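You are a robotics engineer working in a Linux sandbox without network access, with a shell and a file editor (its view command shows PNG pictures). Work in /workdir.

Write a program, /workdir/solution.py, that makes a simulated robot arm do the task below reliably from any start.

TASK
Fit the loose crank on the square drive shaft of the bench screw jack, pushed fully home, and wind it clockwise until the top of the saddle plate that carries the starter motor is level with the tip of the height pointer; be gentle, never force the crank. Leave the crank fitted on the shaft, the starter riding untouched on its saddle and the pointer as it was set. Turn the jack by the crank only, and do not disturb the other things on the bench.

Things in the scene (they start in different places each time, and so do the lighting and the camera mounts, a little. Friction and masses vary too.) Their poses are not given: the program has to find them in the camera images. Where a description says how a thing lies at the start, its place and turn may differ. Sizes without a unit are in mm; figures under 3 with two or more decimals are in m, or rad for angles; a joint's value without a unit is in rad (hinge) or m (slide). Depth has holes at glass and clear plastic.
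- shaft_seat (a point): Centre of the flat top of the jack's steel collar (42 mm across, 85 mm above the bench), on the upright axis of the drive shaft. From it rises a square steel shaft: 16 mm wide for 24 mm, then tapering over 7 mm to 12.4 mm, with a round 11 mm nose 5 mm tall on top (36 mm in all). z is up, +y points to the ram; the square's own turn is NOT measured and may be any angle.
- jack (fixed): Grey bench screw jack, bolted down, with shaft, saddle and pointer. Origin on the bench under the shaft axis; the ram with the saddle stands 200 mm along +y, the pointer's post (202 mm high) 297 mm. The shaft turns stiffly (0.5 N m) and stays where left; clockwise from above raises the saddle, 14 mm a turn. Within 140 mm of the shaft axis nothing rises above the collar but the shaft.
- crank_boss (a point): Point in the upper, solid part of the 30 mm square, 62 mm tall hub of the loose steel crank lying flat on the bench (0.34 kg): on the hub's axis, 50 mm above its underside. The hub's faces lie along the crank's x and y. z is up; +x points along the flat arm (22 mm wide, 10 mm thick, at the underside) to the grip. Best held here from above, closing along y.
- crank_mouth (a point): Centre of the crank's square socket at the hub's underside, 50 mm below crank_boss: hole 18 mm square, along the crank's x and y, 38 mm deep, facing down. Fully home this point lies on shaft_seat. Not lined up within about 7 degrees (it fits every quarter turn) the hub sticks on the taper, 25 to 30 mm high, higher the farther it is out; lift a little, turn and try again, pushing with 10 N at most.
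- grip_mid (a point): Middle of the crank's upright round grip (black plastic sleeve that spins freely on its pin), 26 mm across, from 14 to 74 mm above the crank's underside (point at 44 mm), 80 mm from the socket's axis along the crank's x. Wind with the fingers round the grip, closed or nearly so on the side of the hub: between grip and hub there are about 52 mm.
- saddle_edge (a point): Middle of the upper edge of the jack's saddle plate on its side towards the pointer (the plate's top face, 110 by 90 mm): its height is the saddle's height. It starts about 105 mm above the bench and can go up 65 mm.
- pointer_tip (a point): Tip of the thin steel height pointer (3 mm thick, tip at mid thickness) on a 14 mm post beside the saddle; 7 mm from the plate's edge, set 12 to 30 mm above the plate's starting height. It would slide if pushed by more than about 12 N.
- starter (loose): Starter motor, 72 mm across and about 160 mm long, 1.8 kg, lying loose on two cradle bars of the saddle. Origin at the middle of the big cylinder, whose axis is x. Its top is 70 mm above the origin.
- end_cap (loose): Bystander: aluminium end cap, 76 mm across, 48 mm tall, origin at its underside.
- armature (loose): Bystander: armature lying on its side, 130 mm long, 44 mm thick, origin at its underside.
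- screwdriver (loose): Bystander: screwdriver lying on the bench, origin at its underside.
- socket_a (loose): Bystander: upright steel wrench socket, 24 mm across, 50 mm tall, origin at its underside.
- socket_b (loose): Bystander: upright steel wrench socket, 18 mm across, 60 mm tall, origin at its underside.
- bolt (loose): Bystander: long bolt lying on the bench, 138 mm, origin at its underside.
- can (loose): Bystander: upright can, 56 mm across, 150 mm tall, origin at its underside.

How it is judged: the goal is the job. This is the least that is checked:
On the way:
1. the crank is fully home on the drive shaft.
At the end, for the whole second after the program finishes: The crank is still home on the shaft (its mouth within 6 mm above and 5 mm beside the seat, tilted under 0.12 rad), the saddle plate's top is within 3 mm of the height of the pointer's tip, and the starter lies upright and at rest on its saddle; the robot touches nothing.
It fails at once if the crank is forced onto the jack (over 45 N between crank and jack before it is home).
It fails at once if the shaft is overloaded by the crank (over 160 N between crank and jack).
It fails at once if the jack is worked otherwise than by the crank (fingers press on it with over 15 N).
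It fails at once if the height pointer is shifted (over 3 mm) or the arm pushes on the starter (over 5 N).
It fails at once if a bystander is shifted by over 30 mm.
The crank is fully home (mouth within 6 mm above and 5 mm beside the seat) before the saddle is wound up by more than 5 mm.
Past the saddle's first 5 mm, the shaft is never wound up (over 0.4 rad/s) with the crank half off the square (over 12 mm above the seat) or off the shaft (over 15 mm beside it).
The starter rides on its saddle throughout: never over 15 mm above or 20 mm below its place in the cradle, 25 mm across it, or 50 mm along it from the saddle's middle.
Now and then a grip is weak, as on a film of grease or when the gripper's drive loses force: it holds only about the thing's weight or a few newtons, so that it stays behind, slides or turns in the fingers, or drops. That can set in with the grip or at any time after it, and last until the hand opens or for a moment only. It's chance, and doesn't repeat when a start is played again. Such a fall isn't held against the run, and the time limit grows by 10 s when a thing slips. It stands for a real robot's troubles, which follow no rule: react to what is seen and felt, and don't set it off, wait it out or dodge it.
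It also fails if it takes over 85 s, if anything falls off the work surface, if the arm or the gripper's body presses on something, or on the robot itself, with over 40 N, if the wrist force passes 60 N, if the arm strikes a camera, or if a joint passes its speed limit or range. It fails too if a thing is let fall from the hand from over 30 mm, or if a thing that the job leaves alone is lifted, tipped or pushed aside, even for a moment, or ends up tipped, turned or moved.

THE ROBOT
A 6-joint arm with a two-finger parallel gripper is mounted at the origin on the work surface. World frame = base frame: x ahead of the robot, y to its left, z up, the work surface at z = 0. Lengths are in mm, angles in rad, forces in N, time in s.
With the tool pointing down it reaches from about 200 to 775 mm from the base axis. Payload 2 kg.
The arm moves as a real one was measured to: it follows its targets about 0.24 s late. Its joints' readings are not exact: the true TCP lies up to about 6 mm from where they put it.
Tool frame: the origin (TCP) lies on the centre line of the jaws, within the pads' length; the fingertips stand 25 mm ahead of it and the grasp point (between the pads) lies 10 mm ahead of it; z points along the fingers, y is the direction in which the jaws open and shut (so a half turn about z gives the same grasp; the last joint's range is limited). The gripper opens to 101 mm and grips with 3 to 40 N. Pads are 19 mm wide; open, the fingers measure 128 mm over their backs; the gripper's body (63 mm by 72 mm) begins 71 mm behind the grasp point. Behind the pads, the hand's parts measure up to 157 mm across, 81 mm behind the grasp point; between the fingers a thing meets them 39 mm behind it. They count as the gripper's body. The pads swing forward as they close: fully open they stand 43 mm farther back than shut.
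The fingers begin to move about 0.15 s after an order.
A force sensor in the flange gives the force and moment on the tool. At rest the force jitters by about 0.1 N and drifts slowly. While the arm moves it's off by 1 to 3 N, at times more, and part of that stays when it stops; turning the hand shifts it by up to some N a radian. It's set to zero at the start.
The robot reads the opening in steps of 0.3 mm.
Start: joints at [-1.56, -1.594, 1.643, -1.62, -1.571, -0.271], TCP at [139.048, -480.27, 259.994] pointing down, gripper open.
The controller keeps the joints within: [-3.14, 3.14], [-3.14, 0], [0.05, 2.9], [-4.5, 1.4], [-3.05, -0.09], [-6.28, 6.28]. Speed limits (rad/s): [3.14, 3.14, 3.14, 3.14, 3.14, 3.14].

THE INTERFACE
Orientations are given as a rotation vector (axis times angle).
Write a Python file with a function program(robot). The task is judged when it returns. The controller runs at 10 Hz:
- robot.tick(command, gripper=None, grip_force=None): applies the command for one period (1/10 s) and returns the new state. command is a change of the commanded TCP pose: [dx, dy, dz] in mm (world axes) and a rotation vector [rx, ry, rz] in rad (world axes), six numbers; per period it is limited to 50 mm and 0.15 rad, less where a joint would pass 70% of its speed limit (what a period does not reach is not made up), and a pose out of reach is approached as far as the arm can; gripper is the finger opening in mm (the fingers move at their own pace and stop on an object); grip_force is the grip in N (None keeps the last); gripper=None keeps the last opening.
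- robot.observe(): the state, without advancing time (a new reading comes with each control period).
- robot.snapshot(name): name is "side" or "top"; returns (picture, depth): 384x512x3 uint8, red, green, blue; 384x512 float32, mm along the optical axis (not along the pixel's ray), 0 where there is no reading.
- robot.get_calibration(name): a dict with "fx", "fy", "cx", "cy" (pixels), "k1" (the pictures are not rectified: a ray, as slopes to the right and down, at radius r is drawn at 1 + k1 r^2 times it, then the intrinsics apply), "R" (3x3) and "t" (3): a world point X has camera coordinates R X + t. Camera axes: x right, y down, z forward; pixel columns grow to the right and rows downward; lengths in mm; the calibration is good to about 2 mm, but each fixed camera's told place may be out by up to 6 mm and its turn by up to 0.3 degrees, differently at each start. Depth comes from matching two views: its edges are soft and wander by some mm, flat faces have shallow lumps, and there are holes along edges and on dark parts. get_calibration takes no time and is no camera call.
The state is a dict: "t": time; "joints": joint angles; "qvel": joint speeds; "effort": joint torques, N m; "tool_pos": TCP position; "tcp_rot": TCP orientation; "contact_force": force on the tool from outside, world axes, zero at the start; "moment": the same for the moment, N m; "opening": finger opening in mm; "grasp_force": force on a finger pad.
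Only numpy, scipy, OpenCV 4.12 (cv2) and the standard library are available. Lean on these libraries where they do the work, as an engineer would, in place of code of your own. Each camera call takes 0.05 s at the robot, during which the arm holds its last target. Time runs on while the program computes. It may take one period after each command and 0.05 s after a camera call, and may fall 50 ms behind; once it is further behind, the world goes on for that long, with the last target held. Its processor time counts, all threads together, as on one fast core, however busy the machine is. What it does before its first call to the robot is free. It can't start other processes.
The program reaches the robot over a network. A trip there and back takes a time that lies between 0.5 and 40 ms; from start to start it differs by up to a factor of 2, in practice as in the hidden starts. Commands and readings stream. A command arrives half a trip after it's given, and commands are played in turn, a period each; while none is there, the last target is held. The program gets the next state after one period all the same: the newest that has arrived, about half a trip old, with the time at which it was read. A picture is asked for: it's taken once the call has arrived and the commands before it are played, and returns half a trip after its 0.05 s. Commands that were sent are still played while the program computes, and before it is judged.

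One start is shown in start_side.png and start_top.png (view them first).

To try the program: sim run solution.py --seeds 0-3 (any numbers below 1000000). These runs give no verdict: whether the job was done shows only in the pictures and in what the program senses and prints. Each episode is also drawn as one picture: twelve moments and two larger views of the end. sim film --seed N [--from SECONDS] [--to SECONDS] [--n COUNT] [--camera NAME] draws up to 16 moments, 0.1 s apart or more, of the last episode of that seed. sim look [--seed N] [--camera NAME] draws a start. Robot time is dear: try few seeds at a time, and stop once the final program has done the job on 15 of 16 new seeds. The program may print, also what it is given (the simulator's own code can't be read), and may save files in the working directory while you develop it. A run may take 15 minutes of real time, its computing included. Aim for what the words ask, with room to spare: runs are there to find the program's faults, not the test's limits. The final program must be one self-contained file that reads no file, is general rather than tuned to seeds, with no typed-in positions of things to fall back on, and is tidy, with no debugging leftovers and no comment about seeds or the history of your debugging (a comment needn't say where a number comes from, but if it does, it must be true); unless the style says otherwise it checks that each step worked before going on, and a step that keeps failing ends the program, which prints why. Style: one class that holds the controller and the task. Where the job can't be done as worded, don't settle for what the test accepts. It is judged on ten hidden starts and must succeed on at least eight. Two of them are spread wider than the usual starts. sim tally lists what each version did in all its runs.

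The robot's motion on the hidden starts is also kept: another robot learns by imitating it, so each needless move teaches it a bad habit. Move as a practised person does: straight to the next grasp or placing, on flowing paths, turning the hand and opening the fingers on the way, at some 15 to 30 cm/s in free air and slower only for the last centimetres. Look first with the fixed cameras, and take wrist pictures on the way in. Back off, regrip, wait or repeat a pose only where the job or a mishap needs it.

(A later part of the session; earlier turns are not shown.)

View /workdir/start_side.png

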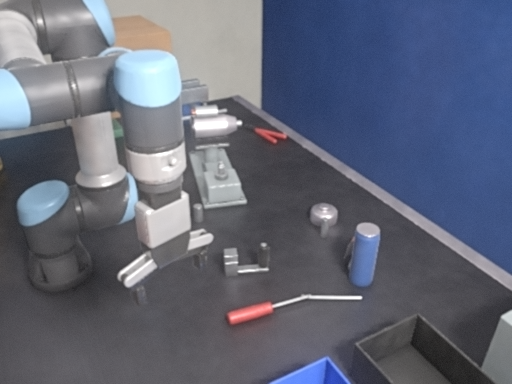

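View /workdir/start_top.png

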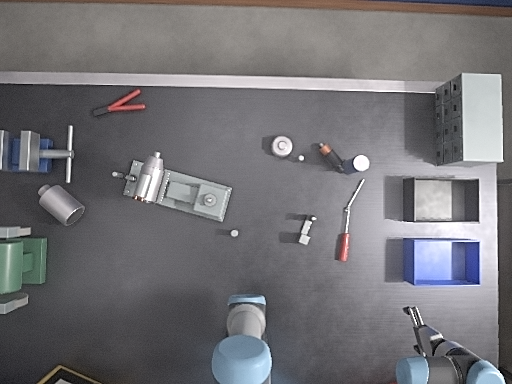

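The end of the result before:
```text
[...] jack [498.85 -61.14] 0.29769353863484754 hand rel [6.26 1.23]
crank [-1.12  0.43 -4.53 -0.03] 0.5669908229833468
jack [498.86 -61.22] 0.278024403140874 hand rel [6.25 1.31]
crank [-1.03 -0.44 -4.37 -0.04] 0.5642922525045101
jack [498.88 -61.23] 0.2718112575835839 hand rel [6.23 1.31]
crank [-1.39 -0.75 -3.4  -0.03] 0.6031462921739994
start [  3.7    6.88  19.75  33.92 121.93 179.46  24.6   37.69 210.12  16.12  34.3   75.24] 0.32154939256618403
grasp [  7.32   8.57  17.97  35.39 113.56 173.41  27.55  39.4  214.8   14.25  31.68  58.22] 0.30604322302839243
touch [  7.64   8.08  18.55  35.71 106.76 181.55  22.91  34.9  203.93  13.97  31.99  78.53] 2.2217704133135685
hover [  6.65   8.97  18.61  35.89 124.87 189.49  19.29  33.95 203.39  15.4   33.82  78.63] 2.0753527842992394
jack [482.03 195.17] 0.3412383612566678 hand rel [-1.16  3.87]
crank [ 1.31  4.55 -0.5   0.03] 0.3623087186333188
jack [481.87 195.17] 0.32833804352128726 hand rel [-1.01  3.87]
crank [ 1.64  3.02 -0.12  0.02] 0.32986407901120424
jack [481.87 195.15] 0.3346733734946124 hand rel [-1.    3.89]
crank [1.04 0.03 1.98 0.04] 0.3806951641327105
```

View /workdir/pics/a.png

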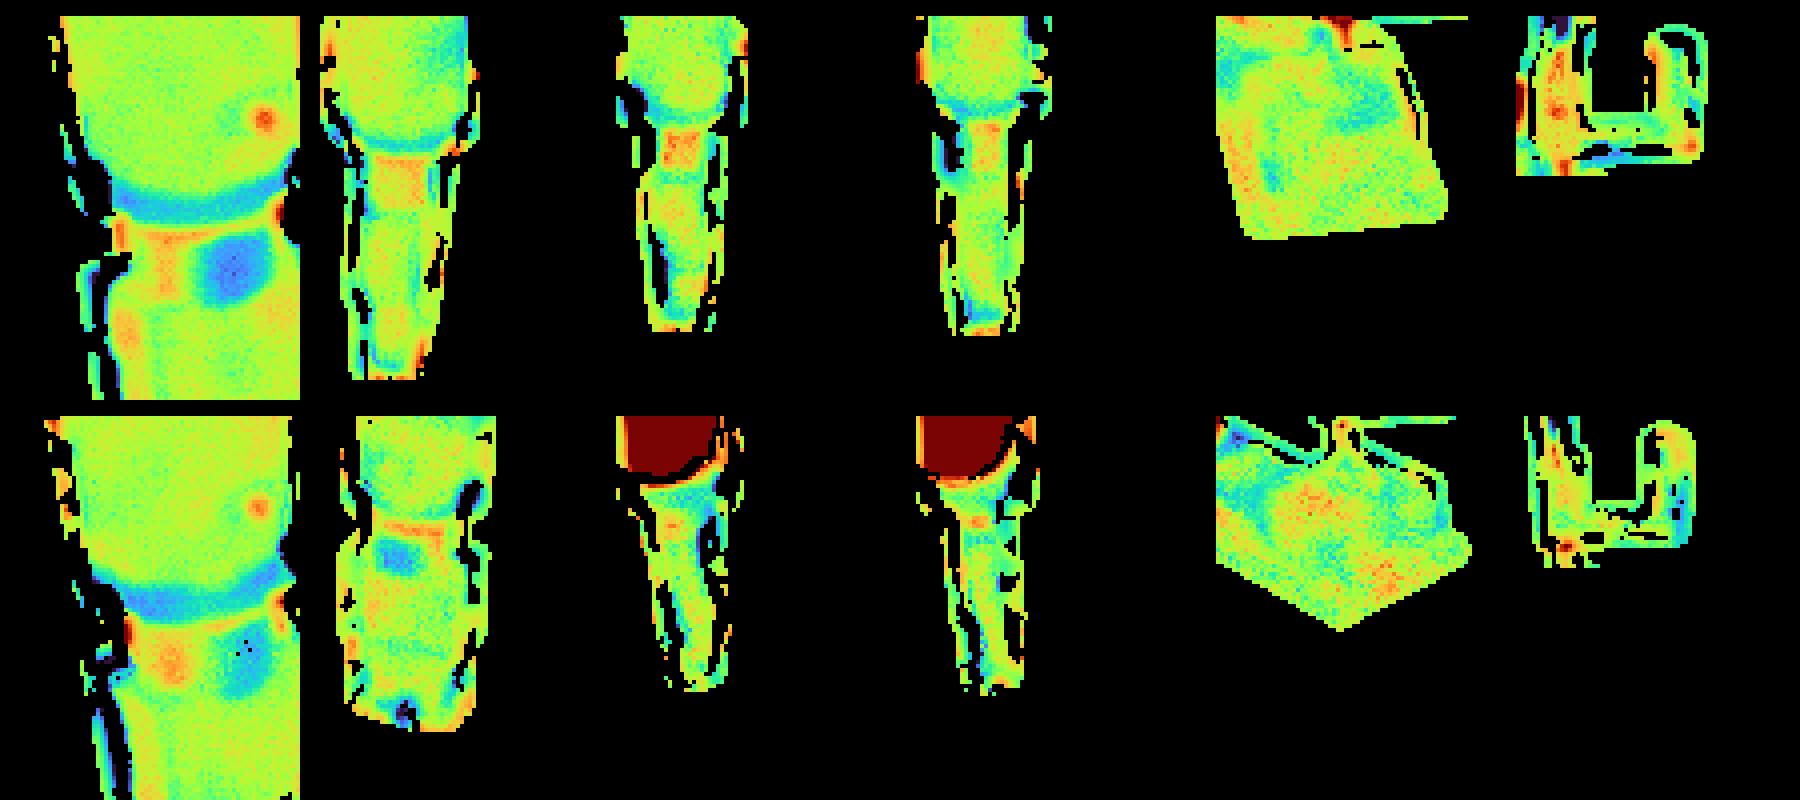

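```bash
cd /workdir; cat > solution.py <<'E'
"""Fit the crank on the screw jack and wind the saddle up to the height pointer.

Things are located by drawing simple solid models as the depth cameras would see
them and fitting the drawings to the pictures. The crank is fitted by feel.
Units: mm, rad, N, N m, s. A hand pose is (x, y, z, yaw), tool pointing down.
"""
from types import SimpleNamespace

import cv2
import numpy as np
from scipy import ndimage, optimize
from scipy.spatial.transform import Rotation

DT = 0.1
BLUR = {"top": 1.15, "side": 1.3}   # softness of depth edges, pixels

SEAT_Z = 85.0           # collar top above the bench
SQUARE_H = 24.0         # heights above the seat: end of the square, of the taper, of the nose
TAPER_H = 31.0
NOSE_H = 36.0
THROW = 80.0            # hub axis to grip axis
LEAD = 14.0 / (2 * np.pi)   # saddle rise per radian
PLAY = 0.12             # free turn of the socket on the square, either way
HUB_HOLD = 56.0         # TCP above the crank's underside when holding the hub
GRIP_HOLD = 62.0        # and when holding the grip
OPEN = 58.0
SQUEEZE = 40.0

# Solids: ("box", x0, x1, y0, y1, z0, z1), upright ("cyl", x, y, r, z0, z1),
# and ("rod", y, z, r, x0, x1) along x. A body is (solids, position, rotation matrix).
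JACK = [("box", -64, 64, -58, 318, 0, 12), ("box", -49.5, 49.5, -49.5, 49.5, 0, 70),
        ("box", -30, 30, 45, 200, 0, 44), ("cyl", 0, 0, 21, 70, 85),
        ("cyl", 0, 0, 9, 85, 113), ("cyl", 0, 0, 5.5, 113, 121)]
CRANK = [("box", -15, 15, -15, 15, 0, 62), ("box", 0, 91, -11, 11, 0, 10),
         ("cyl", THROW, 0, 13, 14, 74), ("cyl", THROW, 0, 7, 10, 77)]
WRIST = [("cyl", 0, 0, 38, 205, 350), ("cyl", 0, 0, 36.5, 350, 362),
         ("cyl", 0, 0, 32, 362, 368), ("rod", 0, 311, 38, -110, 0)]
HAND = [("box", -18, 18, -36, 36, 116, 177), ("box", -14.5, 14.5, -33, 33, 75, 116),
        ("box", -11, 11, -38, 38, 35, 75), ("box", -9.5, 9.5, -27, 27, -10, 35)]

# Points on the upper faces, for the coarse search. The first lies over the origin.
JACK_MARKS = np.array(
    [(0, 0, 117), (-40, 295, 12), (40, 295, 12)]
    + [(x, y, 70) for x in (-38, 0, 38) for y in (-38, 0, 38) if x or y]
    + [(x, y, z) for y in (75, 105, 135) for x, z in ((-48, 12), (-18, 44), (18, 44), (48, 12))], float)
CRANK_MARKS = np.array(
    [(0, 0, 62), (8, 8, 60), (8, -8, 60), (-8, 8, 60), (-8, -8, 60),
     (80, 0, 76), (86, 0, 72), (74, 0, 72), (80, 6, 72), (80, -6, 72),
     (34, 0, 10), (42, 0, 10), (50, 0, 10), (42, 22, 0), (42, -22, 0)], float)


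def wrap(angle, period=2 * np.pi):
    return (angle + period / 2) % period - period / 2


def turn(yaw, pitch=0.0, roll=0.0):
    return Rotation.from_euler("ZYX", [yaw, pitch, roll]).as_matrix()


def corners(bounds, position, rotation):
    grid = np.meshgrid(bounds[0:2], bounds[2:4], bounds[4:6])
    return np.stack(grid, -1).reshape(-1, 3) @ rotation.T + position


def make_camera(name, calibration):
    cam = SimpleNamespace(name=name, blur=BLUR[name], **calibration)
    matrix = np.array([[cam.fx, 0, cam.cx], [0, cam.fy, cam.cy], [0, 0, 1]])
    pixels = np.dstack(np.meshgrid(np.arange(512.0), np.arange(384.0)))
    slopes = cv2.undistortPoints(pixels.reshape(-1, 1, 2), matrix, np.array([cam.k1, 0, 0, 0]))
    cam.rays = np.dstack([slopes.reshape(384, 512, 2), np.ones((384, 512))]) @ cam.R
    cam.eye = -cam.R.T @ cam.t
    return cam


def project(cam, xyz):
    local = (xyz - cam.eye) @ cam.R.T
    slopes = local[..., :2] / local[..., 2:]
    slopes = slopes * (1 + cam.k1 * (slopes ** 2).sum(-1, keepdims=True))
    return slopes * [cam.fx, cam.fy] + [cam.cx, cam.cy]


def cloud(cam, depth):
    return cam.eye + cam.rays * depth[..., None]


def window(cam, xyz, pad=8):
    uv = project(cam, xyz).astype(int)
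    low, high = np.maximum(uv.min(0) - pad, 0), uv.max(0) + pad + 2
    return np.s_[low[1]:high[1], low[0]:high[0]]


def level(cam, depth):
    """Correct the camera's tilt and height so that the bench lies at z = 0."""
    xyz = cloud(cam, depth)[::3, ::3].reshape(-1, 3)
    xyz = xyz[(abs(xyz[:, 2]) < 20) & (xyz[:, 0] > 200) & (np.hypot(xyz[:, 0], xyz[:, 1]) < 800)]
    design = np.c_[xyz[:, :2], np.ones(len(xyz))]
    bench = np.ones(len(xyz), bool)
    for tolerance in (8, 6, 6):
        plane = np.linalg.lstsq(design[bench], xyz[bench, 2], rcond=None)[0]
        bench = abs(design @ plane - xyz[:, 2]) < tolerance
    fix = Rotation.from_rotvec([-plane[1], plane[0], 0]).as_matrix()
    cam.rays, cam.R = cam.rays @ fix.T, cam.R @ fix.T
    cam.eye[2] = (fix @ (cam.eye - xyz[bench].mean(0)))[2]


def cast(cam, rays, bodies):
    """Depth at which each ray first meets a body; inf where it meets none."""
    depth = np.full(rays.shape[:2], np.inf, np.float32)
    for solids, position, rotation in bodies:
        eye = ((cam.eye - position) @ rotation).tolist()
        ray = np.ascontiguousarray(np.moveaxis(rays @ rotation, -1, 0) + 1e-12, np.float32)
        for kind, *size in solids:
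            if kind == "box":
                near, far = -np.inf, np.inf
                slabs = [(k, size[2 * k], size[2 * k + 1]) for k in range(3)]
            else:
                i, j, k = (0, 1, 2) if kind == "cyl" else (1, 2, 0)
                p, q = eye[i] - size[0], eye[j] - size[1]
                norm = ray[i] ** 2 + ray[j] ** 2
                middle = -(p * ray[i] + q * ray[j]) / norm
                half = np.sqrt(np.maximum(size[2] ** 2 * norm - (p * ray[j] - q * ray[i]) ** 2, 0)) / norm
                near, far = middle - half, middle + half
                slabs = [(k, size[3], size[4])]
            for k, low, high in slabs:
                a, b = (float(low) - eye[k]) / ray[k], (float(high) - eye[k]) / ray[k]
                near, far = np.maximum(near, np.minimum(a, b)), np.minimum(far, np.maximum(a, b))
            depth = np.where((near < far) & (near < depth), near, depth)
    return depth


def fill(image, gaps):
    return image[tuple(ndimage.distance_transform_edt(gaps, return_distances=False, return_indices=True))]


def fit(cam, depth, region, model, start, steps, margins=(5, 3)):
    """Fit model(parameters) -> bodies to the depth picture around the points in region.

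    Returns the parameters and the share of the model's pixels that agree with the picture.
    """
    win = window(cam, region)
    seen = depth[win]
    holes = np.isnan(seen)
    rays = cv2.resize(cam.rays[win], None, fx=2, fy=2)
    bench = -cam.eye[2] / cam.rays[win][..., 2]
    inner = np.pad(np.ones(np.subtract(seen.shape, 8), bool), 4)
    seen_slope = np.hypot(*np.gradient(fill(seen, holes)))
    x = np.array(start, float)

    def draw(x):
        fine = cast(cam, rays, model(x))
        fine = np.where(np.isfinite(fine), fine, behind)
        return cv2.GaussianBlur(cv2.resize(fine, seen.shape[::-1], interpolation=cv2.INTER_AREA), (0, 0), cam.blur)

    def misfit(x):
        return ((draw(x) - seen) / noise)[used]

    def slopes(x):
        return np.stack([(misfit(x + d / 2) - misfit(x - d / 2)) / d.sum() for d in np.diag(steps)], 1)

    for margin in margins:
        outside = ndimage.distance_transform_edt(np.isinf(cast(cam, cam.rays[win], model(x))))
        behind = cv2.resize(fill(seen / bench, (outside <= margin) | holes) * bench, None, fx=2, fy=2)
        noise = np.hypot(3, 0.5 * np.maximum(np.hypot(*np.gradient(draw(x))), seen_slope))
        used = (outside <= margin) & inner & ~holes
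        x = optimize.least_squares(misfit, x, slopes, x_scale=steps, loss="cauchy", f_scale=2,
                                   ftol=2e-3, max_nfev=12).x
    return x, np.mean(abs(misfit(x)[outside[used] == 0]) < 3)


def search(cam, depth, marks, tolerance):
    """Coarse (x, y, yaw) of a thing on the bench, and the marks' mean height error there."""
    xyz = cloud(cam, depth)
    height = np.nan_to_num(xyz[..., 2], nan=-99)
    reach = np.hypot(xyz[..., 0], xyz[..., 1])
    peaks = (abs(height - marks[0, 2]) < tolerance) & (height > ndimage.maximum_filter(height, 5) - 6)
    spots = xyz[peaks & (reach > 200) & (reach < 800)] * [1, 1, 0]
    best = (np.inf, 0.0, 0.0, 0.0)
    for yaw in np.linspace(-np.pi, np.pi, 120 if len(spots) else 0):
        uv = np.rint(project(cam, spots[:, None] + marks @ turn(yaw).T)).astype(int)
        error = abs(height[uv[..., 1].clip(0, 383), uv[..., 0].clip(0, 511)] - marks[:, 2])
        cost = np.minimum(error, 20).mean(1)
        best = min(best, (cost.min(), *spots[cost.argmin(), :2], yaw))
    return np.array(best[1:]), best[0]


class CrankJob:
    """The arm's controller and the task."""

    def __init__(self, robot):
        self.robot = robot
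        self.top, self.side = (make_camera(name, robot.get_calibration(name)) for name in ("top", "side"))
        self.state = robot.observe()
        x_axis = Rotation.from_rotvec(self.state["tcp_rot"]).apply([1, 0, 0])
        self.target = np.r_[self.state["tool_pos"], np.arctan2(x_axis[1], x_axis[0])]
        self.legs = []              # steps still to be sent of the moves under way
        self.shift = np.zeros(3)    # TCP as the top camera sees it, less TCP as the arm reads it
        self.jack = None            # (x, y, yaw) as the top camera sees it
        self.axis = None            # (x, y) of the shaft as the arm reads it

    # ---------------------------------------------------------------- motion

    def send(self, pose, gripper=None, force=None):
        change = pose - self.target
        self.target = np.array(pose, float)
        self.state = self.robot.tick([*change[:3], 0.0, 0.0, change[3]], gripper, force)

    def hold(self, ticks):
        for _ in range(ticks):
            self.send(self.target)

    def glide(self, goal, speed=220.0, overlap=0, gripper=None, stop=None):
        """Move smoothly to goal, leaving the last `overlap` ticks to blend with the next move.

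        Returns False if stop() cut the move short.
        """
        way = goal - self.target - sum(sum(leg) for leg in self.legs)
        seconds = max(0.4, 0.15 + np.linalg.norm(way[:3]) / speed, abs(way[3]) / 0.85)
        phase = np.linspace(0, np.pi, int(np.ceil(seconds / DT)) + 1)
        self.legs.append(list(np.outer(-np.diff(np.cos(phase)) / 2, way)))
        while max(map(len, self.legs), default=0) > overlap:
            self.send(self.target + sum(leg.pop(0) for leg in self.legs), gripper)
            self.legs = [leg for leg in self.legs if leg]
            if stop and stop():
                self.legs = []
                return False
        return True

    def close_on(self, width):
        """Close the fingers; True if they hold something about this wide."""
        for tick in range(12):
            before = self.state["opening"]
            self.send(self.target, 0.0, SQUEEZE)
            if tick >= 3 and (self.state["grasp_force"] > 30 or abs(self.state["opening"] - before) < 0.4):
                break
        return abs(self.state["opening"] - width) < 4

    def let_go(self):
        for _ in range(10):
            self.send(self.target, OPEN, SQUEEZE)
            if self.state["opening"] > 38:
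                return
        raise RuntimeError("the fingers do not open")

    # ------------------------------------------------------------ perception

    def look(self, cam, count):
        """Mean of several depth pictures; nan where there is no reading."""
        frames = np.array([self.robot.snapshot(cam.name)[1] for _ in range(count)])
        self.state = self.robot.observe()
        readings = (frames > 0).sum(0)
        return np.where(readings > 0, frames.sum(0, dtype=float) / np.maximum(readings, 1), np.nan)

    def find_jack(self, depth):
        pose, error = search(self.top, depth, JACK_MARKS, 14)
        if error > 8:
            raise RuntimeError("the jack is not to be seen")
        region = corners((-64, 64, -58, 120, 0, 70), [*pose[:2], 0], turn(pose[2]))
        return fit(self.top, depth, region, lambda p: [(JACK, np.r_[p[:2], 0], turn(p[2]))], pose, [2, 2, 0.02])[0]

    def find_crank(self, depth):
        """(x, y, yaw) of the crank standing on the bench, or None."""
        pose, error = search(self.top, depth, CRANK_MARKS, 7)
        if error > 7.5:
            return None
        region = corners((-15, 93, -15, 15, 0, 77), [*pose[:2], 0], turn(pose[2]))
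        return fit(self.top, depth, region, lambda p: [(CRANK, np.r_[p[:2], 0], turn(p[2]))], pose, [2, 2, 0.03])[0]

    def measure_rise(self, depth):
        return 14.0

    def sight_wrist(self):
        """Tie the top camera to the arm's readings by the wrist, which stands on the tool's axis."""
        depth = self.look(self.top, 1)
        tcp, heading = self.state["tool_pos"], turn(self.state["joints"][0])
        region = corners((-35, 35, -35, 35, 360, 368), tcp, np.eye(3))
        shift, agreement = fit(self.top, depth, region, lambda s: [(WRIST, tcp + s, heading)], self.shift, [2, 2, 2])
        return shift if agreement > 0.6 and np.linalg.norm(shift) < 25 else self.shift

    def sight_held_crank(self, yaw):
        """From the side: the TCP's (x, y) from the shaft, and the crank's slide (x, z) and pitch in the hand."""
        depth = self.look(self.side, 2)
        tcp, frame, jack_frame = self.state["tool_pos"] + [0, 0, self.shift[2]], turn(yaw), turn(self.jack[2])
        jack, _ = fit(self.side, depth, corners((-64, 64, -58, 50, 0, 70), [*self.jack[:2], 0], jack_frame),
                      lambda p: [(JACK, np.r_[p, 0], jack_frame)], self.jack[:2], [2, 2], (6, 3))
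        tcp[:2] += self.shift[:2] + jack - self.jack[:2]
        tcp[:2], _ = fit(self.side, depth, corners((-18, 18, -36, 36, 100, 150), tcp, frame),
                         lambda p: [(HAND, np.r_[p, tcp[2]], frame)], tcp[:2], [2, 2], (4,))

        def model(p):
            tilted = turn(yaw, p[2])
            pads = tcp + frame @ [p[0], 0, p[1] - 10]
            return [(HAND[2:], tcp, frame), (CRANK, pads - tilted @ [0, 0, HUB_HOLD - 10], tilted)]

        region = corners((-15, 93, -15, 15, -HUB_HOLD, 70 - HUB_HOLD), tcp, frame)
        slip, agreement = fit(self.side, depth, region, model, [0, 0, 0], [2, 2, 0.04])
        return tcp[:2] - jack, slip, agreement

    # ------------------------------------------------------------------ task

    def pick(self, crank):
        yaw = self.target[3] + wrap(crank[2] - self.target[3], np.pi)
        self.glide(np.r_[crank[:2] - self.shift[:2], 205, yaw], 250, overlap=4, gripper=OPEN)
        self.glide(np.r_[crank[:2] - self.shift[:2], 110, yaw], 160)
        self.shift[:2] = self.sight_wrist()[:2]
        self.glide(np.r_[np.r_[crank[:2], HUB_HOLD] - self.shift, yaw], 110)
        return self.close_on(30)

    def carry(self, crank):
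        """Bring the crank over the shaft, broadside to the side camera. Returns its yaw."""
        sight = self.jack[:2] - self.side.eye[:2]
        swing = wrap(np.arctan2(sight[1], sight[0]) - np.pi / 2 - crank[2], np.pi)
        swing -= np.clip(swing, -0.35, 0.35)
        height = SEAT_Z + NOSE_H + 30 + HUB_HOLD
        yaw = self.target[3]
        self.glide(np.r_[self.target[:2], height, yaw], overlap=4)
        self.glide(np.r_[self.jack[:2] - self.shift[:2], height, yaw + swing])
        self.hold(3)
        return crank[2] + swing

    def seat(self, yaw):
        """Lower the held crank onto the shaft, turning it by feel until the square enters."""
        self.shift = self.sight_wrist()
        beside, slip, agreement = self.sight_held_crank(yaw)
        self.axis = (self.jack[:2] - self.shift[:2] + self.state["tool_pos"][:2] - beside) / 2
        twist = self.target[3] - yaw
        home_z = SEAT_Z + HUB_HOLD - self.shift[2]

        def pose(height):
            return np.r_[self.axis - slip[0] * turn(yaw)[:2, 0], home_z + height, yaw + twist]

        self.glide(pose(NOSE_H + 2), 70)
        rest = []
        for height in (1.6, 1.2, 0.8):
            self.send(pose(NOSE_H + height))
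            rest.append(np.r_[self.state["contact_force"][2], self.state["moment"]])
        rest = np.mean(rest, 0)
        way, lowest, spiral, since, coast = 1, np.inf, 0.0, 0, 0
        for _ in range(220):
            push, moment = self.state["contact_force"][2] - rest[0], self.state["moment"] - rest[1:]
            height = self.state["tool_pos"][2] - home_z
            goal = height - 1.1 + 0.2 * np.clip(push, 0, 9)
            if push < 1:
                goal = min(goal, self.target[2] - home_z)
            if height < 4 and push > 3.5:
                return yaw
            if height < SQUARE_H - 3 and push < 2:
                goal = min(goal, max(self.target[2] - home_z - 3, 1.0))
            if height > TAPER_H + 2.5 and push > 2:
                before = 1.2 * np.sqrt(spiral) * turn(spiral)[:2, 0]
                spiral += min(0.6, 0.8 / np.sqrt(spiral + 1e-6))
                self.axis += 1.2 * np.sqrt(spiral) * turn(spiral)[:2, 0] - before
            else:
                sideways = np.array([-moment[1], moment[0]])
                self.axis += np.clip(0.3 * (sideways - np.clip(sideways, -0.1, 0.1)), -0.4, 0.4)
                if height > SQUARE_H - 3 and push > 2:
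                    since += 1
                    lowest = min(lowest, height)
                    if since > 4 and (height > lowest + 0.7 or way * moment[2] < -0.15):
                        way, lowest, since = -way, np.inf, 0
                    coast = 3 if height > 28.5 else 1
            if coast:
                coast -= 1
                yaw += way * 0.045
            self.send(pose(goal))
        return None

    def circle(self, angle, radius=THROW, height=GRIP_HOLD):
        return np.r_[self.axis + radius * turn(angle)[:2, 0], SEAT_Z + height - self.shift[2], self.target[3]]

    def wind(self, start, end):
        """Take the held grip round the shaft from one crank angle to another."""
        rate, ramp = 1.8, np.hanning(9)
        steps = np.convolve(np.ones(int(abs(end - start) / (rate * DT)) + 1), ramp)
        steps *= (end - start) / steps.sum()
        for angle, step in zip(start + np.cumsum(steps), steps):
            self.send(self.circle(angle, THROW * np.hypot(1, 0.125 * step / DT)))
        self.hold(2)

    def run(self):
        level(self.side, self.look(self.side, 1))
        depth = self.look(self.top, 20)
        level(self.top, depth)
        self.jack = self.find_jack(depth)
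        rise = self.measure_rise(depth)
        crank = self.find_crank(depth)
        if not self.pick(crank):
            raise RuntimeError("no grasp")
        angle = self.seat(self.carry(crank))
        if angle is None:
            raise RuntimeError("not seated")
        self.let_go()
        self.glide(self.circle(angle), 150)
        self.close_on(26)
        end = angle - rise / LEAD - PLAY
        self.wind(angle, end)
        self.let_go()
        self.glide(self.target + [0, 0, 90, 0])
        self.hold(3)
        self.look(self.top, 2)
        self.look(self.side, 2)


def program(robot):
    try:
        CrankJob(robot).run()
    except RuntimeError as reason:
        print("Stopped:", reason)
E
cat > hook.py <<'E'

import pickle, time
np.set_printoptions(linewidth=200,precision=2,suppress=True)
class Rec:
    def __init__(s,r): s.r=r;s.log=[];s.pics=[];s.job=None;s.phase=''
    def observe(s): return s.r.observe()
    def get_calibration(s,n): return s.r.get_calibration(n)
    def tick(s,c,g=None,f=None):
        st=s.r.tick(c,g,f);s.log.append((s.phase,s.job.target.copy(),st));return st
    def snapshot(s,n):
        p=s.r.snapshot(n);s.pics.append((s.phase,n,p[0],p[1],s.r.observe()));return p
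QUIET={'send','hold','glide','look','circle','run'}
def tweak(job,rec): pass
def after(job,rec): pass
def program(robot):
    rec=Rec(robot);job=rec.job=CrankJob(rec);calls=[]
    def wrapm(n,f):
        def g(*a,**k):
            old=rec.phase;rec.phase=n;t=robot.observe()['t'];r=f(*a,**k);rec.phase=old
            print('%.1f-%.1f'%(t,robot.observe()['t']),n,r,job.axis if n=='seat' else '');calls.append((n,r,None if job.axis is None else job.axis.copy(),job.state));return r
        return g
    for n in vars(CrankJob):
        if n[0]!='_' and n not in QUIET: setattr(job,n,wrapm(n,getattr(job,n)))
    tweak(job,rec)
    try: job.run();after(job,rec)
    except RuntimeError as e: print('STOPPED',e)
    finally:
        tag='%.2f'%robot.get_calibration('top')['t'][0];print('tag',tag)
        pickle.dump(dict(log=rec.log,pics=rec.pics[:46],calls=calls,cal={n:robot.get_calibration(n) for n in ('top','side')}),open('data/r_%s.pkl'%tag,'wb'))
E
cat > go.sh <<'E'
cat solution.py hook.py $2 > run.py; sim run run.py --seeds $1 | tee last.txt
awk '/^seed [0-9]+:/{s=$2+0} /^ *tag /{system("mv data/r_"$2".pkl data/r"s".pkl")}' last.txt
E
cat > lg.py <<'E'
import pickle,sys,numpy as np
np.set_printoptions(linewidth=200,precision=2,suppress=True,floatmode='fixed')
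d=pickle.load(open(f'data/r{sys.argv[1]}.pkl','rb'))
for ph,c,s in [l for l in d['log'] if l[0] in sys.argv[2].split(',')][::int(sys.argv[3]) if len(sys.argv)>3 else 1]:
    print('%5.1f %s cmd %.1f %.1f %.1f %.0f z %.1f F %.1f %.1f %.1f M %d %d %d g %.1f %.0f'%(s['t'],ph[:5],*c[:3],np.degrees(c[3]),s['tool_pos'][2],*s['contact_force'],*s['moment']*1000,s['opening'],s['grasp_force']))
E
bash go.sh 1-2; python3 lg.py 1 seat,let_go,close_on,wind
```

```text
seed 1: ran (27.22 s, 0.4 s of it while the program computed)
  peaks (forces smoothed over 0.04 s; joint_speed as a share of its limit): {'wrist_N': 59.54, 'joint_speed': 0.52}
  printed:
    1.6-1.8 find_jack [474.73 190.52   0.27] 
    1.8-1.8 measure_rise 14.0 
    1.8-1.8 find_crank [ 582.38 -181.61    0.52] 
    4.5-4.6 sight_wrist [-5.42  7.65  5.78] 
    5.3-5.8 close_on True 
    1.8-5.8 pick True 
    5.8-8.6 carry -0.042898303282075445 
    8.6-8.7 sight_wrist [-5.7   2.11 -0.2 ] 
    8.7-8.9 sight_held_crank (array([4.44, 0.09]), array([1.81, 1.3 , 0.01]), np.float64(0.9118236472945892)) 
    8.6-18.2 seat 1.6671016967179237 [479.45 188.53]
    18.2-18.5 let_go None 
    19.2-19.7 close_on True 
    19.7-24.3 wind None 
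    24.3-24.6 let_go None 
    tag 12.03
seed 2: ran (32.48 s, 0.31 s of it while the program computed)
  peaks (forces smoothed over 0.04 s; joint_speed as a share of its limit): {'wrist_N': 28.28, 'joint_speed': 0.58}
  printed:
    1.7-1.8 find_jack [609.04  21.78  -0.25] 
    1.8-1.8 measure_rise 14.0 
    1.8-1.8 find_crank [ 537.66 -277.36    0.35] 
    4.2-4.3 sight_wrist [-0.93  3.6   6.89] 
    5.0-5.5 close_on True 
    1.8-5.5 pick True 
    5.5-7.9 carry -0.20143709709764568 
    7.9-8.0 sight_wrist [-2.44 -0.43  1.24] 
    8.0-8.3 sight_held_crank (array([ 2.51, -1.79]), array([ 0.28, -5.44,  0.11]), np.float64(0.9070866141732283)) 
    7.9-31.2 seat None [615.07  21.11]
    STOPPED not seated
    tag -20.70
seed 1 drawn, picture: /workdir/pics/film_12_1.png
seed 2 drawn, picture: /workdir/pics/film_12_2.png
2 run
  5.4 close cmd 587.8 -189.3 56.0 -150 z 65.0 F -4.8 -0.1 -1.0 M -23 18 -18 g 58.1 0
  5.5 close cmd 587.8 -189.3 56.0 -150 z 60.2 F -4.8 0.5 0.3 M -17 15 -35 g 55.9 0
  5.6 close cmd 587.8 -189.3 56.0 -150 z 57.9 F -5.6 0.7 -0.2 M -13 27 -16 g 43.6 0
  5.7 close cmd 587.8 -189.3 56.0 -150 z 56.8 F -6.9 0.7 5.4 M 439 570 44 g 31.0 9
  5.8 close cmd 587.8 -189.3 56.0 -150 z 56.8 F -10.2 4.0 10.6 M 1318 1674 93 g 29.4 36
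  9.0 seat cmd 479.9 183.0 205.1 -182 z 206.7 F -6.4 2.2 -3.4 M -13 110 -4 g 29.4 36
  9.1 seat cmd 479.2 183.5 200.0 -182 z 206.2 F -6.3 2.1 -2.7 M -12 110 5 g 29.4 36
  9.2 seat cmd 478.2 184.2 193.1 -182 z 204.4 F -5.8 2.5 -2.7 M -14 96 3 g 29.4 36
  9.3 seat cmd 477.2 184.9 186.1 -182 z 200.6 F -6.6 1.9 -2.7 M -13 106 8 g 29.4 36
  9.4 seat cmd 476.5 185.3 181.1 -182 z 195.2 F -6.3 2.1 -2.3 M -16 109 -3 g 29.4 36
  9.5 seat cmd 476.2 185.5 179.2 -182 z 189.5 F -6.4 3.0 -3.1 M -6 110 0 g 29.4 36
  9.6 seat cmd 476.2 185.5 178.8 -182 z 184.6 F -6.4 1.9 -3.5 M -3 113 4 g 29.4 36
  9.7 seat cmd 476.2 185.5 178.4 -182 z 181.6 F -6.1 2.3 -2.4 M 3 110 -6 g 29.4 36
  9.8 seat cmd 476.2 185.5 178.0 -182 z 179.8 F -6.6 2.0 -2.9 M 1 120 1 g 29.4 36
  9.9 seat cmd 476.2 185.5 178.0 -182 z 178.8 F -6.8 2.2 -3.6 M -20 107 8 g 29.4 36
 10.0 seat cmd 476.2 185.5 177.7 -182 z 178.2 F -6.1 1.8 -3.3 M 0 119 4 g 29.4 36
 10.1 seat cmd 476.2 185.5 177.1 -182 z 177.9 F -6.0 1.8 -3.0 M -5 112 3 g 29.4 36
 10.2 seat cmd 476.2 185.5 176.8 -182 z 177.5 F -6.0 2.0 -3.1 M -8 105 2 g 29.4 36
 10.3 seat cmd 476.2 185.5 176.4 -182 z 177.1 F -5.8 2.0 -3.2 M -7 106 -4 g 29.4 36
 10.4 seat cmd 476.2 185.5 176.0 -182 z 176.7 F -5.9 2.1 -2.6 M -19 114 3 g 29.4 36
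 10.5 seat cmd 476.2 185.5 175.7 -182 z 176.3 F -6.1 2.3 -3.2 M -7 104 -3 g 29.4 36
 10.6 seat cmd 476.2 185.5 175.2 -182 z 175.9 F -5.9 2.1 -3.3 M -18 110 0 g 29.4 36
 10.7 seat cmd 476.2 185.5 174.8 -182 z 175.5 F -5.7 2.2 -3.2 M -4 105 -6 g 29.4 36
 10.8 seat cmd 476.2 185.5 174.4 -182 z 175.1 F -5.9 2.4 -3.0 M -14 104 -11 g 29.4 36
 10.9 seat cmd 476.2 185.5 174.0 -182 z 174.7 F -5.8 2.5 -3.0 M -3 107 -15 g 29.4 36
 11.0 seat cmd 476.2 185.5 173.6 -182 z 174.3 F -6.0 2.3 -3.3 M -5 110 -5 g 29.4 36
 11.1 seat cmd 476.2 185.5 173.2 -182 z 173.9 F -5.8 2.5 -3.7 M -5 91 -4 g 29.4 36
 11.2 seat cmd 476.2 185.5 172.8 -182 z 173.5 F -6.2 2.3 -3.5 M -7 103 5 g 29.4 36
 11.3 seat cmd 476.2 185.5 172.4 -182 z 173.1 F -6.2 2.3 -2.7 M -9 144 -5 g 29.4 36
 11.4 seat cmd 476.2 185.5 172.1 -182 z 172.9 F -6.4 1.6 -0.6 M -38 270 9 g 29.4 36
 11.5 seat cmd 476.2 185.4 172.2 -180 z 172.6 F -7.0 1.9 1.4 M -50 401 -8 g 29.4 36
 11.6 seat cmd 476.1 185.4 172.4 -177 z 172.5 F -7.3 1.4 2.1 M -134 480 -4 g 29.4 36
 11.7 seat cmd 476.1 185.3 172.4 -175 z 172.4 F -6.7 0.8 1.3 M -423 437 -23 g 29.4 36
 11.8 seat cmd 476.0 185.1 172.1 -172 z 172.4 F -7.3 -0.6 2.1 M -623 427 -10 g 29.4 36
 11.9 seat cmd 476.0 184.8 172.3 -170 z 172.3 F -6.6 -0.9 1.7 M -789 405 -23 g 29.4 36
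 12.0 seat cmd 475.9 184.6 172.2 -167 z 172.2 F -4.0 1.6 -3.1 M -3 -350 -8 g 29.4 37
 12.1 seat cmd 476.0 184.5 171.1 -164 z 172.1 F -4.4 1.7 -3.2 M -162 -385 -11 g 29.4 37
 12.2 seat cmd 476.2 184.4 171.0 -162 z 171.8 F -4.6 1.7 -1.5 M -73 -415 -24 g 29.4 37
 12.3 seat cmd 476.3 184.4 171.0 -162 z 171.4 F -3.2 0.7 -2.2 M -27 -562 -26 g 29.4 37
 12.4 seat cmd 476.5 184.4 170.5 -162 z 171.2 F -3.8 0.7 -0.9 M -17 -614 -25 g 29.4 37
 12.5 seat cmd 476.7 184.3 170.5 -159 z 171.0 F -4.0 1.5 -1.0 M 68 -620 -43 g 29.4 37
 12.6 seat cmd 476.9 184.2 170.3 -157 z 170.8 F -3.8 1.6 -0.8 M 32 -624 -38 g 29.4 37
 12.7 seat cmd 477.2 184.2 170.1 -154 z 170.6 F -4.0 0.3 -0.4 M -31 -665 -46 g 29.4 37
 12.8 seat cmd 477.4 184.1 170.0 -152 z 170.4 F -2.5 0.9 -0.9 M -114 -734 -36 g 29.4 37
 12.9 seat cmd 477.7 184.0 169.7 -149 z 170.3 F -2.2 0.9 -0.5 M -181 -830 -57 g 29.4 37
 13.0 seat cmd 478.0 183.9 169.7 -146 z 170.1 F -2.8 0.3 -0.1 M -221 -906 -69 g 29.4 37
 13.1 seat cmd 478.3 183.8 169.6 -144 z 170.0 F -2.2 0.7 -0.1 M -206 -979 -51 g 29.4 37
 13.2 seat cmd 478.6 183.7 169.5 -141 z 169.9 F -0.9 0.5 -0.9 M -166 -1042 -62 g 29.4 37
 13.3 seat cmd 479.0 183.6 169.2 -139 z 169.8 F -0.9 -0.3 -1.0 M -111 -1066 -52 g 29.4 37
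 13.4 seat cmd 479.4 183.6 169.1 -136 z 169.6 F -2.2 0.1 -1.1 M 24 -1039 -75 g 29.4 37
 13.5 seat cmd 479.7 183.5 168.9 -133 z 169.5 F -1.8 0.8 -0.6 M 205 -976 -62 g 29.4 37
 13.6 seat cmd 480.1 183.5 168.8 -131 z 169.3 F -1.5 1.4 -0.9 M 521 -837 -68 g 29.4 37
 13.7 seat cmd 480.4 183.6 168.6 -128 z 169.2 F -1.7 2.0 0.5 M 835 -605 -82 g 29.4 37
 13.8 seat cmd 480.7 183.7 168.7 -126 z 169.0 F -2.9 3.0 -0.1 M 1111 -302 -96 g 29.4 38
 13.9 seat cmd 480.8 184.0 168.5 -123 z 168.9 F -3.6 3.4 0.8 M 1285 -36 -89 g 29.4 38
 14.0 seat cmd 480.9 184.3 168.6 -121 z 168.8 F -3.8 3.1 2.4 M 1405 248 -83 g 29.4 38
 14.1 seat cmd 481.0 184.7 168.8 -118 z 168.7 F -4.3 3.6 2.2 M 1359 421 -89 g 29.4 38
 14.2 seat cmd 481.0 185.0 168.7 -115 z 168.7 F -4.2 2.9 2.1 M 1197 448 -87 g 29.4 38
 14.3 seat cmd 481.0 185.3 168.6 -113 z 168.7 F -4.7 2.1 1.5 M 999 462 -69 g 29.4 38
 14.4 seat cmd 481.0 185.5 168.5 -110 z 168.7 F -4.5 2.4 -0.3 M 821 451 -75 g 29.4 38
 14.5 seat cmd 481.0 185.7 168.1 -108 z 168.6 F -3.5 2.2 0.7 M 671 451 -64 g 29.4 38
 14.6 seat cmd 481.0 185.9 168.2 -105 z 168.5 F -3.8 1.5 2.0 M 544 506 -55 g 29.4 38
 14.7 seat cmd 481.0 186.0 168.4 -103 z 168.3 F -3.3 0.4 1.0 M 463 437 -42 g 29.4 38
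 14.8 seat cmd 481.0 186.1 168.0 -100 z 168.2 F -2.7 1.4 -0.2 M 402 342 -45 g 29.4 37
 14.9 seat cmd 481.1 186.2 167.7 -97 z 168.1 F -3.3 0.2 -1.3 M 361 293 -33 g 29.4 37
 15.0 seat cmd 481.0 186.2 167.4 -97 z 167.9 F -2.6 0.5 -1.4 M 359 294 -28 g 29.4 37
 15.1 seat cmd 481.0 186.3 167.1 -97 z 167.7 F -2.4 -0.1 -0.7 M 321 317 -15 g 29.4 37
 15.2 seat cmd 481.1 186.4 167.0 -95 z 167.4 F -2.1 0.7 -1.6 M 294 356 -17 g 29.4 37
 15.3 seat cmd 481.0 186.4 166.6 -95 z 167.2 F -2.1 0.0 -1.7 M 287 370 -9 g 29.4 37
 15.4 seat cmd 481.0 186.5 166.3 -95 z 166.9 F -1.9 0.2 -0.2 M 272 409 -4 g 29.4 37
 15.5 seat cmd 481.0 186.5 166.3 -92 z 166.6 F -2.5 0.3 -0.7 M 238 459 -14 g 29.4 37
 15.6 seat cmd 481.0 186.6 166.0 -90 z 166.4 F -2.9 0.1 -1.5 M 258 412 -18 g 29.4 37
 15.7 seat cmd 480.9 186.6 165.6 -90 z 166.2 F -2.4 1.5 -2.1 M 281 359 -13 g 29.4 37
 15.8 seat cmd 480.9 186.7 165.2 -90 z 165.9 F -2.2 0.0 -2.0 M 223 327 -11 g 29.4 37
 15.9 seat cmd 480.9 186.7 165.0 -90 z 165.5 F -1.7 0.3 -1.7 M 222 358 -3 g 29.4 37
 16.0 seat cmd 480.8 186.7 164.7 -90 z 165.2 F -2.5 0.1 -1.8 M 182 356 -18 g 29.4 37
 16.1 seat cmd 480.8 186.8 164.4 -90 z 164.9 F -2.1 -0.2 -1.3 M 149 359 0 g 29.4 37
 16.2 seat cmd 480.7 186.8 164.2 -90 z 164.6 F -2.4 0.4 -1.4 M 121 417 0 g 29.4 37
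 16.3 seat cmd 480.7 186.8 163.8 -90 z 164.3 F -2.1 0.0 -1.5 M 101 407 -1 g 29.4 37
 16.4 seat cmd 480.6 186.8 163.5 -90 z 164.0 F -2.1 0.0 -1.3 M 83 413 4 g 29.4 37
 16.5 seat cmd 480.6 186.8 163.3 -90 z 163.8 F -2.3 0.0 -1.0 M 73 384 1 g 29.4 37
 16.6 seat cmd 480.5 186.8 163.0 -90 z 163.5 F -1.7 0.2 -0.9 M 61 358 1 g 29.4 37
 16.7 seat cmd 480.5 186.8 162.8 -87 z 163.3 F -1.9 0.4 -0.5 M 68 322 -4 g 29.4 37
 16.8 seat cmd 480.6 186.8 162.6 -84 z 163.0 F -1.2 0.6 -2.2 M 120 208 -2 g 29.4 37
 16.9 seat cmd 480.6 186.8 162.0 -84 z 162.7 F -0.8 0.3 -2.2 M 107 64 -6 g 29.4 37
 17.0 seat cmd 480.6 186.8 161.8 -84 z 162.4 F -0.6 -0.1 -2.8 M 28 11 -8 g 29.4 37
 17.1 seat cmd 480.6 186.8 161.3 -84 z 162.0 F -0.8 0.5 -3.0 M 3 -5 -15 g 29.4 37
 17.2 seat cmd 480.6 186.8 158.3 -84 z 161.6 F -0.5 0.4 -3.3 M -24 11 -6 g 29.4 37
 17.3 seat cmd 480.6 186.8 155.3 -84 z 160.7 F -0.5 -0.4 -4.2 M -31 15 -3 g 29.4 37
 17.4 seat cmd 480.6 186.8 152.3 -84 z 158.7 F -0.8 -0.0 -2.8 M -49 83 0 g 29.4 37
 17.5 seat cmd 480.6 186.8 149.3 -84 z 156.2 F -1.2 0.6 -2.5 M -49 224 -12 g 29.4 37
 17.6 seat cmd 480.6 186.8 146.3 -84 z 153.5 F -2.1 0.1 -2.7 M -70 423 -5 g 29.4 37
 17.7 seat cmd 480.5 186.8 143.3 -84 z 150.6 F -2.5 1.2 -2.0 M -105 672 6 g 29.4 37
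 17.8 seat cmd 480.4 186.8 142.2 -84 z 147.6 F -2.5 0.4 -1.2 M -148 888 10 g 29.4 37
 17.9 seat cmd 480.2 186.8 142.2 -84 z 145.0 F -3.0 -0.1 -1.7 M -149 944 0 g 29.4 37
 18.0 seat cmd 480.0 186.8 142.2 -84 z 143.4 F -3.1 0.1 -2.0 M -141 848 15 g 29.4 37
 18.1 seat cmd 479.8 186.8 142.2 -84 z 142.6 F -2.5 -1.0 -0.3 M -212 772 1 g 29.4 37
 18.2 seat cmd 479.6 186.7 142.0 -84 z 142.4 F -3.4 -1.3 3.5 M -338 1051 9 g 29.4 38
 18.3 let_g cmd 479.6 186.7 142.0 -84 z 142.4 F -3.1 -1.5 4.8 M -374 977 0 g 29.4 38
 18.4 let_g cmd 479.6 186.7 142.0 -84 z 142.2 F -1.4 -0.3 0.0 M -22 125 -2 g 31.7 0
 18.5 let_g cmd 479.6 186.7 142.0 -84 z 142.1 F -0.7 -0.5 0.6 M -19 13 -8 g 43.9 0
 19.3 close cmd 471.8 268.2 147.2 -84 z 146.4 F -0.6 0.4 -0.5 M 64 9 1 g 58.1 0
 19.4 close cmd 471.8 268.2 147.2 -84 z 146.8 F -0.3 -0.5 -0.2 M 47 0 -8 g 55.9 0
 19.5 close cmd 471.8 268.2 147.2 -84 z 147.0 F -0.7 -0.9 -0.6 M 21 -6 0 g 43.6 0
 19.6 close cmd 471.8 268.2 147.2 -84 z 147.1 F -2.0 -0.7 0.6 M -20 293 -11 g 30.7 0
 19.7 close cmd 471.8 268.2 147.2 -84 z 147.2 F -2.7 -2.8 2.0 M -718 609 -4 g 24.2 35
 19.8 wind cmd 471.8 268.2 147.2 -84 z 147.2 F -2.4 -4.0 1.4 M -1088 537 0 g 24.2 35
 19.9 wind cmd 472.3 268.2 147.2 -84 z 147.2 F -2.2 -4.4 1.0 M -1249 526 -9 g 24.2 35
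 20.0 wind cmd 474.6 268.4 147.2 -84 z 147.1 F -3.0 -4.7 1.3 M -1339 678 -17 g 24.2 35
 20.1 wind cmd 479.9 268.8 147.2 -84 z 147.1 F -3.7 -4.7 1.7 M -1512 971 -20 g 24.2 35
 20.2 wind cmd 488.9 268.8 147.2 -84 z 147.1 F -5.1 -5.4 2.2 M -1789 1509 -17 g 24.2 36
 20.3 wind cmd 500.8 267.1 147.2 -84 z 146.9 F -9.9 -6.1 4.2 M -2100 3316 -21 g 24.2 36
 20.4 wind cmd 514.1 262.6 147.2 -84 z 146.9 F -9.5 -5.9 3.0 M -2149 3576 -15 g 24.2 36
 20.5 wind cmd 526.7 255.5 147.2 -84 z 146.9 F -10.5 -5.7 4.8 M -1994 3890 -9 g 24.2 37
 20.6 wind cmd 537.8 246.0 147.2 -84 z 146.9 F -13.1 -4.4 4.6 M -1580 4265 -22 g 24.2 37
 20.7 wind cmd 547.1 234.8 147.2 -84 z 146.9 F -13.0 -3.4 5.2 M -958 4536 -24 g 24.2 37
 20.8 wind cmd 554.2 222.1 147.2 -84 z 146.9 F -11.9 -1.3 6.6 M -247 4604 -18 g 24.2 38
 20.9 wind cmd 559.0 208.3 147.2 -84 z 147.1 F -12.0 1.6 7.2 M 494 4515 -23 g 24.2 39
 21.0 wind cmd 561.2 194.0 147.2 -84 z 147.2 F -10.5 3.3 9.4 M 1256 4103 -6 g 24.2 39
 21.1 wind cmd 560.9 179.4 147.2 -84 z 147.4 F -7.2 6.3 7.0 M 1990 2978 1 g 24.2 40
 21.2 wind cmd 558.0 165.1 147.2 -84 z 147.5 F -4.1 7.1 7.0 M 2505 1674 1 g 24.2 40
 21.3 wind cmd 552.6 151.6 147.2 -84 z 147.8 F 0.8 7.9 6.4 M 2678 96 -7 g 24.2 39
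 21.4 wind cmd 544.9 139.3 147.2 -84 z 148.0 F 5.4 6.3 5.4 M 2460 -1561 -4 g 24.2 38
 21.5 wind cmd 535.2 128.4 147.2 -84 z 148.3 F 8.8 5.6 4.6 M 1876 -2990 -24 g 24.2 37
 21.6 wind cmd 523.7 119.5 147.2 -84 z 148.6 F 13.1 2.5 5.2 M 931 -4156 -44 g 24.2 37
 21.7 wind cmd 510.8 112.8 147.2 -84 z 148.8 F 14.4 -2.5 5.7 M -296 -5026 -62 g 24.2 36
 21.8 wind cmd 496.9 108.5 147.2 -84 z 149.1 F 16.2 -6.3 6.6 M -1718 -5481 -61 g 24.2 36
 21.9 wind cmd 482.4 106.6 147.2 -84 z 149.3 F 16.3 -11.0 6.4 M -3279 -5542 -81 g 24.2 36
 22.0 wind cmd 467.9 107.4 147.2 -84 z 149.5 F 15.1 -16.6 9.5 M -5000 -5202 -92 g 24.2 36
 22.1 wind cmd 453.7 110.7 147.2 -84 z 149.6 F 12.9 -20.7 11.2 M -6769 -4424 -104 g 24.2 37
 22.2 wind cmd 440.4 116.5 147.2 -84 z 149.6 F 9.1 -26.1 14.8 M -8393 -3017 -110 g 24.2 37
 22.3 wind cmd 428.2 124.6 147.2 -84 z 149.5 F 1.7 -31.4 18.2 M -9794 -1232 -114 g 24.2 37
 22.4 wind cmd 417.7 134.6 147.2 -84 z 149.2 F -3.3 -35.6 21.7 M -11109 1076 -114 g 24.2 38
 22.5 wind cmd 409.2 146.4 147.2 -84 z 148.8 F -12.6 -37.0 24.2 M -11785 3775 -104 g 24.2 38
 22.6 wind cmd 402.8 159.5 147.2 -84 z 148.4 F -22.0 -38.6 29.4 M -11764 6476 -96 g 24.2 40
 22.7 wind cmd 398.9 173.5 147.2 -84 z 148.0 F -29.3 -35.9 32.4 M -11164 9084 -94 g 24.2 41
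 22.8 wind cmd 397.5 188.0 147.2 -84 z 147.8 F -36.3 -29.1 37.0 M -9707 11264 -81 g 24.2 42
 22.9 wind cmd 398.7 202.5 147.2 -84 z 147.6 F -40.2 -22.3 39.0 M -7398 12461 -35 g 24.2 43
 23.0 wind cmd 402.4 216.6 147.2 -84 z 147.5 F -39.3 -14.4 34.5 M -4654 12139 -10 g 24.2 42
 23.1 wind cmd 408.6 229.8 147.2 -84 z 147.5 F -35.7 -7.1 30.2 M -2363 11055 27 g 24.2 41
 23.2 wind cmd 417.0 241.7 147.2 -84 z 147.6 F -30.3 -1.9 26.0 M -705 9330 23 g 24.2 40
 23.3 wind cmd 427.4 251.9 147.2 -84 z 147.7 F -25.4 1.2 20.0 M 239 7386 19 g 24.2 38
 23.4 wind cmd 439.4 260.1 147.2 -84 z 147.8 F -19.1 2.7 14.9 M 632 5808 13 g 24.2 38
 23.5 wind cmd 452.3 265.7 147.2 -84 z 147.8 F -14.4 3.0 11.1 M 557 4506 8 g 24.2 37
 23.6 wind cmd 464.1 268.5 147.2 -84 z 147.8 F -12.4 1.5 8.3 M 237 3609 0 g 24.2 36
 23.7 wind cmd 473.1 269.1 147.2 -84 z 147.7 F -9.6 -0.7 7.2 M -220 3035 -17 g 24.2 36
 23.8 wind cmd 478.5 268.8 147.2 -84 z 147.6 F -8.4 -1.7 6.9 M -593 2818 -16 g 24.2 36
 23.9 wind cmd 480.8 268.6 147.2 -84 z 147.4 F -7.3 -1.9 6.2 M -995 2752 -21 g 24.2 36
 24.0 wind cmd 481.3 268.5 147.2 -84 z 147.2 F -7.6 -2.9 6.2 M -1243 2819 -11 g 24.2 36
 24.1 wind cmd 481.3 268.5 147.2 -84 z 147.2 F -9.0 -3.2 7.2 M -1485 2932 -27 g 24.2 36
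 24.2 wind cmd 481.3 268.5 147.2 -84 z 147.2 F -8.4 -4.4 7.5 M -1604 3008 -26 g 24.2 36
 24.3 wind cmd 481.3 268.5 147.2 -84 z 147.1 F -8.7 -4.9 7.2 M -1667 3058 -23 g 24.2 36
 24.4 let_g cmd 481.3 268.5 147.2 -84 z 147.1 F -9.0 -4.3 6.8 M -1696 3079 -25 g 24.2 36
 24.5 let_g cmd 481.3 268.5 147.2 -84 z 147.1 F -3.2 -0.1 1.4 M 34 987 -8 g 26.5 2
 24.6 let_g cmd 481.3 268.5 147.2 -84 z 147.2 F -0.5 -0.0 -0.4 M -12 64 -5 g 38.8 0
```

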